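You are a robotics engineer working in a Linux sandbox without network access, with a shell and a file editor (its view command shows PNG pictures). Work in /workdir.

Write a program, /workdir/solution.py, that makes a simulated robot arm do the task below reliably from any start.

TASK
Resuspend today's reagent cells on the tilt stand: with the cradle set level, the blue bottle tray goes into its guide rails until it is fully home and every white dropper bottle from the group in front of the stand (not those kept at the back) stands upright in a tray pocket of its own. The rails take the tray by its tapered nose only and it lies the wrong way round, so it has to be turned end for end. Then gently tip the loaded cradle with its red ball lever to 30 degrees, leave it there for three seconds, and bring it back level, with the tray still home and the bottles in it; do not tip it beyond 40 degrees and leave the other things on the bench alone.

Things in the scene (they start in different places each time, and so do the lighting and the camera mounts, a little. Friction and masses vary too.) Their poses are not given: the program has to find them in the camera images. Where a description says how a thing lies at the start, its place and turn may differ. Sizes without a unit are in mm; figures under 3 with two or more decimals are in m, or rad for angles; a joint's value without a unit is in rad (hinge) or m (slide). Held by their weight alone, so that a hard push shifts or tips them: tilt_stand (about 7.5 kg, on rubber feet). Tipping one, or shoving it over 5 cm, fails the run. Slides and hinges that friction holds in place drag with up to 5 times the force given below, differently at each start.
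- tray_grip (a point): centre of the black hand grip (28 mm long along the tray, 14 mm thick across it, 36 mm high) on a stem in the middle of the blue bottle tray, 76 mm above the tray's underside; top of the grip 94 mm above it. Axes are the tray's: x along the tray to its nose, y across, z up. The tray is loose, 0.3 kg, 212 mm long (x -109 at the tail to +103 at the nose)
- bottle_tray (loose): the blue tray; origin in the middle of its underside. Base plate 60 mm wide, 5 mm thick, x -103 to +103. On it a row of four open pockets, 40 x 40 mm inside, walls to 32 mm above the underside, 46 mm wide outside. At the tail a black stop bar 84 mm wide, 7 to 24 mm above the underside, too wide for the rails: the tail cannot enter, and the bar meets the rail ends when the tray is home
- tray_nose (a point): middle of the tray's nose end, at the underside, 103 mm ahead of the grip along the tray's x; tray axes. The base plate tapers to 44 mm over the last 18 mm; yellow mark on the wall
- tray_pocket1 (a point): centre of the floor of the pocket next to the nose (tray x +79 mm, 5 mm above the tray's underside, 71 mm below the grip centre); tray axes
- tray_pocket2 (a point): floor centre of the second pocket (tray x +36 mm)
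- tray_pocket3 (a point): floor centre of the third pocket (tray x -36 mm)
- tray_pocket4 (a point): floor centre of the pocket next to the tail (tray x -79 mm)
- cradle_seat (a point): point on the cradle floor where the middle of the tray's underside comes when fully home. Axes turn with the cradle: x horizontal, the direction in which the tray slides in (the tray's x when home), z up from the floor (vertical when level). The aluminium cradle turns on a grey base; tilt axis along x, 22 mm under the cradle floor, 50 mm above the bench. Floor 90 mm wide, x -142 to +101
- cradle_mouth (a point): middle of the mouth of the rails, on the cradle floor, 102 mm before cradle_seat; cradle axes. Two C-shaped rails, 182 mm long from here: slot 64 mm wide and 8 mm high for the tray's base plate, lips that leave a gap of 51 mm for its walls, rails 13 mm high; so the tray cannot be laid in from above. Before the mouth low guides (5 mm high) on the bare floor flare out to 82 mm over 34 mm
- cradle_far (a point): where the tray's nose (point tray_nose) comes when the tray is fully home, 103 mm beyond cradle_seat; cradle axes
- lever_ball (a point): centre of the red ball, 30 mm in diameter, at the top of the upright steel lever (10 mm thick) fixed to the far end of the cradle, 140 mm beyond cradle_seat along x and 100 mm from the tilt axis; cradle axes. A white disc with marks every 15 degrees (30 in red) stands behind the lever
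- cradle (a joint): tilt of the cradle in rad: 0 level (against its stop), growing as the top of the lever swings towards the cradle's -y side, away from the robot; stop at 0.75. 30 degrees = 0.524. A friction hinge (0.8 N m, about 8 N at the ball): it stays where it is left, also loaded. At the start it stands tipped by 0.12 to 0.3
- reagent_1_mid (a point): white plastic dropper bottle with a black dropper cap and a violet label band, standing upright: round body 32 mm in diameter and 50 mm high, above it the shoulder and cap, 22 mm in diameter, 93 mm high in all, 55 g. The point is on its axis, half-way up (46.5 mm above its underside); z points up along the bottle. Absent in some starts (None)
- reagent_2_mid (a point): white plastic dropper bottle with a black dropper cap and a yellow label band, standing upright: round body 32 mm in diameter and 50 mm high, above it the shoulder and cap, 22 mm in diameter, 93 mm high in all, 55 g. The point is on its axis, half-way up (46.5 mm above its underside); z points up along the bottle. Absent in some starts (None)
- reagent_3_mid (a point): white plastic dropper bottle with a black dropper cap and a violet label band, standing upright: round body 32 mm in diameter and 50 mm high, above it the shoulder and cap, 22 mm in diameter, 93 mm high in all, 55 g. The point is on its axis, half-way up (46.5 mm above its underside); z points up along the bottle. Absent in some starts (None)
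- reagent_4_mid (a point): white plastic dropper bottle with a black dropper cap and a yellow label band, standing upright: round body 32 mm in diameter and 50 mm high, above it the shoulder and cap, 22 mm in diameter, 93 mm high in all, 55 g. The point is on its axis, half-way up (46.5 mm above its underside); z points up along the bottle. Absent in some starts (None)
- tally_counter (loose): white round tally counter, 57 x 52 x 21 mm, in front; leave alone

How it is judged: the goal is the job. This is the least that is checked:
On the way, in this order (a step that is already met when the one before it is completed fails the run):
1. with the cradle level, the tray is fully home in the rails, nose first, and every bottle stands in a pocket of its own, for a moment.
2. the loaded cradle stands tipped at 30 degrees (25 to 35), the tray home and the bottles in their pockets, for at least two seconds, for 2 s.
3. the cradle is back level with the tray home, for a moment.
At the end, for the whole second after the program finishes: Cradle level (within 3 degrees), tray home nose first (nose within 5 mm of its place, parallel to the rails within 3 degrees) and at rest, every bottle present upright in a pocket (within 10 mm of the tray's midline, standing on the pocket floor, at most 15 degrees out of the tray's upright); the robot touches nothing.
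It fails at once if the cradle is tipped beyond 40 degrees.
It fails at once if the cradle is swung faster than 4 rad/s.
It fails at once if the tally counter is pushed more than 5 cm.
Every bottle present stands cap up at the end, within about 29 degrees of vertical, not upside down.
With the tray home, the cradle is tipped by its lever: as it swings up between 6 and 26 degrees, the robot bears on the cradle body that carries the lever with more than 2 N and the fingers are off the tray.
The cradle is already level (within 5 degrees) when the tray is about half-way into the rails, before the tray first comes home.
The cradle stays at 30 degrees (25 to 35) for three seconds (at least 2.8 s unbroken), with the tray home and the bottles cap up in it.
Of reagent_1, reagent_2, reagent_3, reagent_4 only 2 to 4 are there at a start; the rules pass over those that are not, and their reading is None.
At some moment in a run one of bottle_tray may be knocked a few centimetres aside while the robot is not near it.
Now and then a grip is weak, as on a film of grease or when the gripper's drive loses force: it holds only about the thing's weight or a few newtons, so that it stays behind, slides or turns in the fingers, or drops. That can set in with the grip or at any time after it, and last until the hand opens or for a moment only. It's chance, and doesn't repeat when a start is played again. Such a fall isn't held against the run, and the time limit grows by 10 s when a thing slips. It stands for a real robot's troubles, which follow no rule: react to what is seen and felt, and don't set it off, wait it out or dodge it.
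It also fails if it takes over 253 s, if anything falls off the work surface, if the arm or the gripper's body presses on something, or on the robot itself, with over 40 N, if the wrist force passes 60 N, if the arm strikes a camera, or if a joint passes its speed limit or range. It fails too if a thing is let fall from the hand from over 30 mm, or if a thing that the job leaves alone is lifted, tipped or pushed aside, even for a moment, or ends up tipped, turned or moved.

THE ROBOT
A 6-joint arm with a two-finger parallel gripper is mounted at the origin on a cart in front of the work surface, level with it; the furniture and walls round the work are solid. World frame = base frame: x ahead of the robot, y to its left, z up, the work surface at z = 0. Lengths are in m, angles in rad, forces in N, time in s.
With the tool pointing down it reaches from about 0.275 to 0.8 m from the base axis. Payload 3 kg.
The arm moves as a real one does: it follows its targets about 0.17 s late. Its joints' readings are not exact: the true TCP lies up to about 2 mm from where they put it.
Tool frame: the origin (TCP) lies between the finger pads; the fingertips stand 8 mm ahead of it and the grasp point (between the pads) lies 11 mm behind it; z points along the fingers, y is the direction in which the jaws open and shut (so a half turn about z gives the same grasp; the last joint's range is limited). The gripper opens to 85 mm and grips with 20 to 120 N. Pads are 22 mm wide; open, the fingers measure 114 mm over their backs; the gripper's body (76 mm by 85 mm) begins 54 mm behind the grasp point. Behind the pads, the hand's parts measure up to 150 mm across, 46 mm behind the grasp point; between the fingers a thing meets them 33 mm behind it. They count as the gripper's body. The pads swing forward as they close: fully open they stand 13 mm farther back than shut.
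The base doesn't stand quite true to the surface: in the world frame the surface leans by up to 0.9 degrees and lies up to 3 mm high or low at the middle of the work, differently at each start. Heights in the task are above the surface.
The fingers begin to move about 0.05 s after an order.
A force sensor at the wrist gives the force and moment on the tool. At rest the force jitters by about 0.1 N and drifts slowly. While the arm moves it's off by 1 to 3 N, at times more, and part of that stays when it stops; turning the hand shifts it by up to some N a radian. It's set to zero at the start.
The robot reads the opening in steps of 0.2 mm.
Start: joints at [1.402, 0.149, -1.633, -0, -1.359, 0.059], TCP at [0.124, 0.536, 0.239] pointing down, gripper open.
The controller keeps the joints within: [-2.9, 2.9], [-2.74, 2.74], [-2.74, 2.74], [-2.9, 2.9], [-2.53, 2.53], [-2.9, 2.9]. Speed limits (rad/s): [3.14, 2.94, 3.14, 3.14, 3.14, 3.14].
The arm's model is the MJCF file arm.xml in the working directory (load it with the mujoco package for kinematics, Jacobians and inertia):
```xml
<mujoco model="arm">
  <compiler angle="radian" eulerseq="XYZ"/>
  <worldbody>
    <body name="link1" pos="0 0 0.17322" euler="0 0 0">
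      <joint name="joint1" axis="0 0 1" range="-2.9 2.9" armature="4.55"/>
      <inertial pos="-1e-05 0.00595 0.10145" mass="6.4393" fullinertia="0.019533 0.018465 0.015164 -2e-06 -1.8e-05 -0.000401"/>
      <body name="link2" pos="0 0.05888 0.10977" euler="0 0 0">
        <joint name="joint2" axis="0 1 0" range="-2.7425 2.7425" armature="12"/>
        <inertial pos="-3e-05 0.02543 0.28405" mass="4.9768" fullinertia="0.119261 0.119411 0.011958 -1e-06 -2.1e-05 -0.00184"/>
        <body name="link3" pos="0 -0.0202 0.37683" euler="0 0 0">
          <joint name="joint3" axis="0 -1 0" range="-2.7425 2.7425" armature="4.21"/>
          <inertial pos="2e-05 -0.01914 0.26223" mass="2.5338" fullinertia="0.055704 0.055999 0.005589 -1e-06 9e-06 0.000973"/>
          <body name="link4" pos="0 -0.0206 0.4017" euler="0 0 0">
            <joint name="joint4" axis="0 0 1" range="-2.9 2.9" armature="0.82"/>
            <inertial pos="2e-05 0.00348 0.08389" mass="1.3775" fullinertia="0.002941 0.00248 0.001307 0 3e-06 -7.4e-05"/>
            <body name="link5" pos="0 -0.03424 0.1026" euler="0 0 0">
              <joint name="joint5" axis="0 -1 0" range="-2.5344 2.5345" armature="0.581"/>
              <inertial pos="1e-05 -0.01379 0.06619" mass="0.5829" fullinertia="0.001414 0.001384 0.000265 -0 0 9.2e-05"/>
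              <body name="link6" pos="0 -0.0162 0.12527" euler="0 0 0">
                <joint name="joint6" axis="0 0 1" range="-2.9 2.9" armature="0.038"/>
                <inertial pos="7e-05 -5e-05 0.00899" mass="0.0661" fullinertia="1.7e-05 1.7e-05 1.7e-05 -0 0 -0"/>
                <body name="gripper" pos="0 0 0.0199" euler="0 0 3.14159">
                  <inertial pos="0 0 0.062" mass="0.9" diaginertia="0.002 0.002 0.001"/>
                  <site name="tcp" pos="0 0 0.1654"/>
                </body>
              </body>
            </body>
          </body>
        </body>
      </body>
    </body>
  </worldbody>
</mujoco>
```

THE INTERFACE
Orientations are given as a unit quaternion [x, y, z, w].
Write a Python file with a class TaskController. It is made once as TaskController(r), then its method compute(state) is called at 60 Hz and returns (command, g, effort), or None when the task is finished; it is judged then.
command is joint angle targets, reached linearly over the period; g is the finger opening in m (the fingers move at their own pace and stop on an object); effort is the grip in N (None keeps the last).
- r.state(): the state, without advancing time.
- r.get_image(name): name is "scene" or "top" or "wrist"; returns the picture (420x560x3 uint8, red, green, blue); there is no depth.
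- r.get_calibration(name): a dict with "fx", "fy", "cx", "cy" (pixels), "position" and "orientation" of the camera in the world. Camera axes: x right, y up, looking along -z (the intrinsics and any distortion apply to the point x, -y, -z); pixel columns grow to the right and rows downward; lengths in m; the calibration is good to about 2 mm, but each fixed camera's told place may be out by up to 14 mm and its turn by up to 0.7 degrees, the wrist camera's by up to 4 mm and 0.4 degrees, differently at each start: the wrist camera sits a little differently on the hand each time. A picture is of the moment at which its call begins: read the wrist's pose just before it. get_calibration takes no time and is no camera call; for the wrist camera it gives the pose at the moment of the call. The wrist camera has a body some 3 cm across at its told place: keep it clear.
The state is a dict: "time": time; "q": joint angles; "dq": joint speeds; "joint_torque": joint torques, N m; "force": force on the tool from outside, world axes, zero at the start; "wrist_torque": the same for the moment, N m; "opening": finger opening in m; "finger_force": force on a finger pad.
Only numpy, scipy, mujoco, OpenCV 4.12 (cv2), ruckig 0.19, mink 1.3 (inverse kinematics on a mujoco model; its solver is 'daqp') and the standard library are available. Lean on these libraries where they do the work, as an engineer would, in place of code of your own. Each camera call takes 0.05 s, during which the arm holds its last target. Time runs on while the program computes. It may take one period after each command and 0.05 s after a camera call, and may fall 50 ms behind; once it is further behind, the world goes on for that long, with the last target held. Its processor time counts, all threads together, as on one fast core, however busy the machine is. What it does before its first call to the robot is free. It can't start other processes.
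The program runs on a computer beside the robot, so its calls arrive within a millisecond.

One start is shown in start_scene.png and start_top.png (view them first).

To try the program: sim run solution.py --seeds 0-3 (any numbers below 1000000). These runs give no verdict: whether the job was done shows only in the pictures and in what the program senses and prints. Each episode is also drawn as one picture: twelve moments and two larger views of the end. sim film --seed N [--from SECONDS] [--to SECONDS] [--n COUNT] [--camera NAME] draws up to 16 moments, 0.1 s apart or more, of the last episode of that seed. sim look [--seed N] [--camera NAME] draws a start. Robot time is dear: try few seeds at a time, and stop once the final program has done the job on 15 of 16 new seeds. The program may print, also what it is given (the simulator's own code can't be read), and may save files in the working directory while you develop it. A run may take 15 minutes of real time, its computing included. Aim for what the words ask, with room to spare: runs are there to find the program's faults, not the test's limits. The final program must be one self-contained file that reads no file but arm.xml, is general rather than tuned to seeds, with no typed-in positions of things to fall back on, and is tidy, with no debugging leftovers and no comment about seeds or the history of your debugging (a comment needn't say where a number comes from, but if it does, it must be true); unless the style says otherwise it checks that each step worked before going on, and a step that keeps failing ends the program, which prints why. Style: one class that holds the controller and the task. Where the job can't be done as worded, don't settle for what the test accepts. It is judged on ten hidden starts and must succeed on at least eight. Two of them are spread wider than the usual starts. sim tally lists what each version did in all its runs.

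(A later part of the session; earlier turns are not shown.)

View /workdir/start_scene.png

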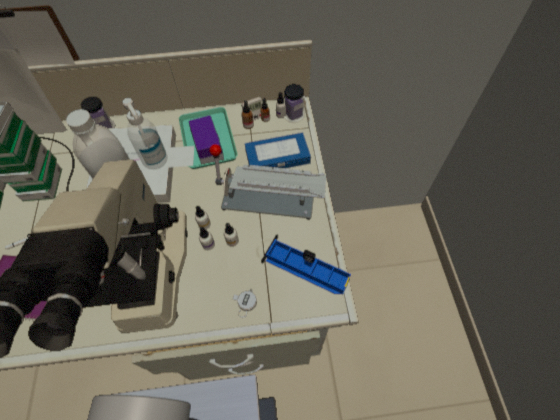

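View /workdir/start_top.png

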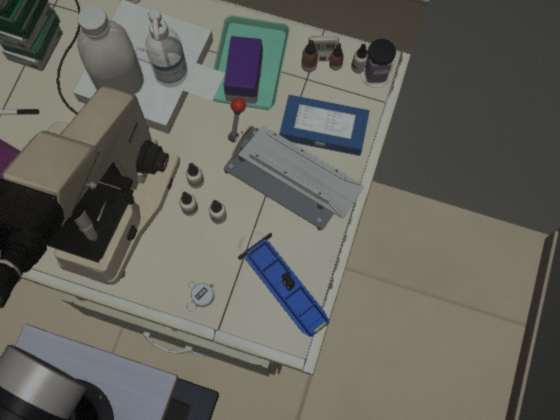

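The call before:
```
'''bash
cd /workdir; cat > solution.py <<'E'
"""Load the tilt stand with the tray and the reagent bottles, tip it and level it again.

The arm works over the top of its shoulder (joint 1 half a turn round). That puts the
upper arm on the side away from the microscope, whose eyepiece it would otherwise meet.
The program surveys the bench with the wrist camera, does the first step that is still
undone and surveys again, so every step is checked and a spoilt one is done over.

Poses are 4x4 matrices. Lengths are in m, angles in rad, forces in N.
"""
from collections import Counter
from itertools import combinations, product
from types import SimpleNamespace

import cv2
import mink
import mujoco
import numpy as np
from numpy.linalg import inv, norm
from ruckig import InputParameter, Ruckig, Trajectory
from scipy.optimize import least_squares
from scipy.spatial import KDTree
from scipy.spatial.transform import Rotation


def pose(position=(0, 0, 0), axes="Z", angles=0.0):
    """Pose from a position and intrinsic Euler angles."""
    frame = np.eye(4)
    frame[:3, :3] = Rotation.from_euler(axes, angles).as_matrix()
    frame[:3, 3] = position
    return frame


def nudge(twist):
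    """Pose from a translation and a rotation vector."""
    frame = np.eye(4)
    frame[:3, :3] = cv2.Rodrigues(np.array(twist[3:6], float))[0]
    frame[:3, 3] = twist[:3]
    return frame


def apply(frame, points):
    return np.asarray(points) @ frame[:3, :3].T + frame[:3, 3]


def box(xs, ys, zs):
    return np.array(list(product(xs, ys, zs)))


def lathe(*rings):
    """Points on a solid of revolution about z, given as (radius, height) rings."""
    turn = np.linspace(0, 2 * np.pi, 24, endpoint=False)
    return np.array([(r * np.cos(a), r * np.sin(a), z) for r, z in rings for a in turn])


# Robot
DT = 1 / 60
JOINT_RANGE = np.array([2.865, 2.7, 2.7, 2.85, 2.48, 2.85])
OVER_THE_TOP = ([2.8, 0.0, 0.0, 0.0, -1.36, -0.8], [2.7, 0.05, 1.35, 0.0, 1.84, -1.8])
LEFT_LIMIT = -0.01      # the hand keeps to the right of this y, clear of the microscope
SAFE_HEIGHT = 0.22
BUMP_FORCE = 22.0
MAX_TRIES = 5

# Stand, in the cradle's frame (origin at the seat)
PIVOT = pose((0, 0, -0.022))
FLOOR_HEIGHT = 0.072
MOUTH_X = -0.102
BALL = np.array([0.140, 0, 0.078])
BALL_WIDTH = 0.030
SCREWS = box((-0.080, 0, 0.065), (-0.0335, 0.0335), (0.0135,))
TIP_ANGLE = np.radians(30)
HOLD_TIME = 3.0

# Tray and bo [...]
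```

View /workdir/dev/a.png

```text
[ 0.635  -0.0512  0.148 ]
[ 0.6506 -0.0664  0.148 ] [ 611.1 -201.2   70.9    7.2    5.9   78.3] 6
11 99 [ 610.6 -200.9   70.1    8.     6.9   78.2] [-0.  -0.  -0.  -0.   0.  -0.2]
17 101 [ 609.7 -200.7   69.9    8.3    6.8   78.1] [-0.   0.  -0.  -0.1  0.2  0. ]
23 86 [ 607.8 -202.4   69.6    8.2    6.8   78.2] [ 1.2 -1.8 -0.4 -0.   0.2  0. ]
29 78 [ 607.8 -202.3   69.6    8.2    6.8   78.1] [ 1.3 -1.5 -0.4  0.   0.2  0.1]
35 92 [ 607.8 -202.4   69.9    8.     6.9   78.1] [ 2.1 -1.  -0.3  0.1  0.   0.1]
39 108 [ 607.8 -202.3   69.9    7.9    6.9   78.1] [ 2.1 -1.9 -0.4 -0.1  0.   0.1]
36 [ 0.6492 -0.0675  0.146 ] [184.5773 348.4784]
0.4820518493652344 [(array([ 12.8, 101.7, -71.1,  -0. ,  -0. ,   0. ]), np.float64(0.9915254237288136)), (array([ 11.3, 174.8, -71.1,  -0. ,  -0. ,   0. ]), np.float64(0.9841269841269841)), (array([ 85.2, 189.7, -70.5,  -0. ,  -0. ,   0. ]), np.float64(0.96)), (array([ 82.2, 112.3, -71. ,  -0. ,  -0. ,   0. ]), np.float64(0.937984496124031))]
0.4042329788208008 [-175.9  190.1  -73.5   -1.1   -0.8  168.2] 0.8974820143884892
0.33378220841328954 [10.5 57.  69.   6.8  5.5 89.   3. ] [np.float64(-71.0), np.float64(-70.7), np.float64(-70.4), np.float64(-71.0)]
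0.13902273972822546 [10.5949 57.7976 65.3428  7.736   5.4048 89.5923  3.304 ] [np.float64(-70.8), np.float64(-70.7), np.float64(-70.5), np.float64(-71.0)]
0.1381685677518489 [10.614  57.9039 65.3137  7.8568  5.3725 89.6821  3.3058] [np.float64(-70.8), np.float64(-70.7), np.float64(-70.6), np.float64(-71.0)]
```

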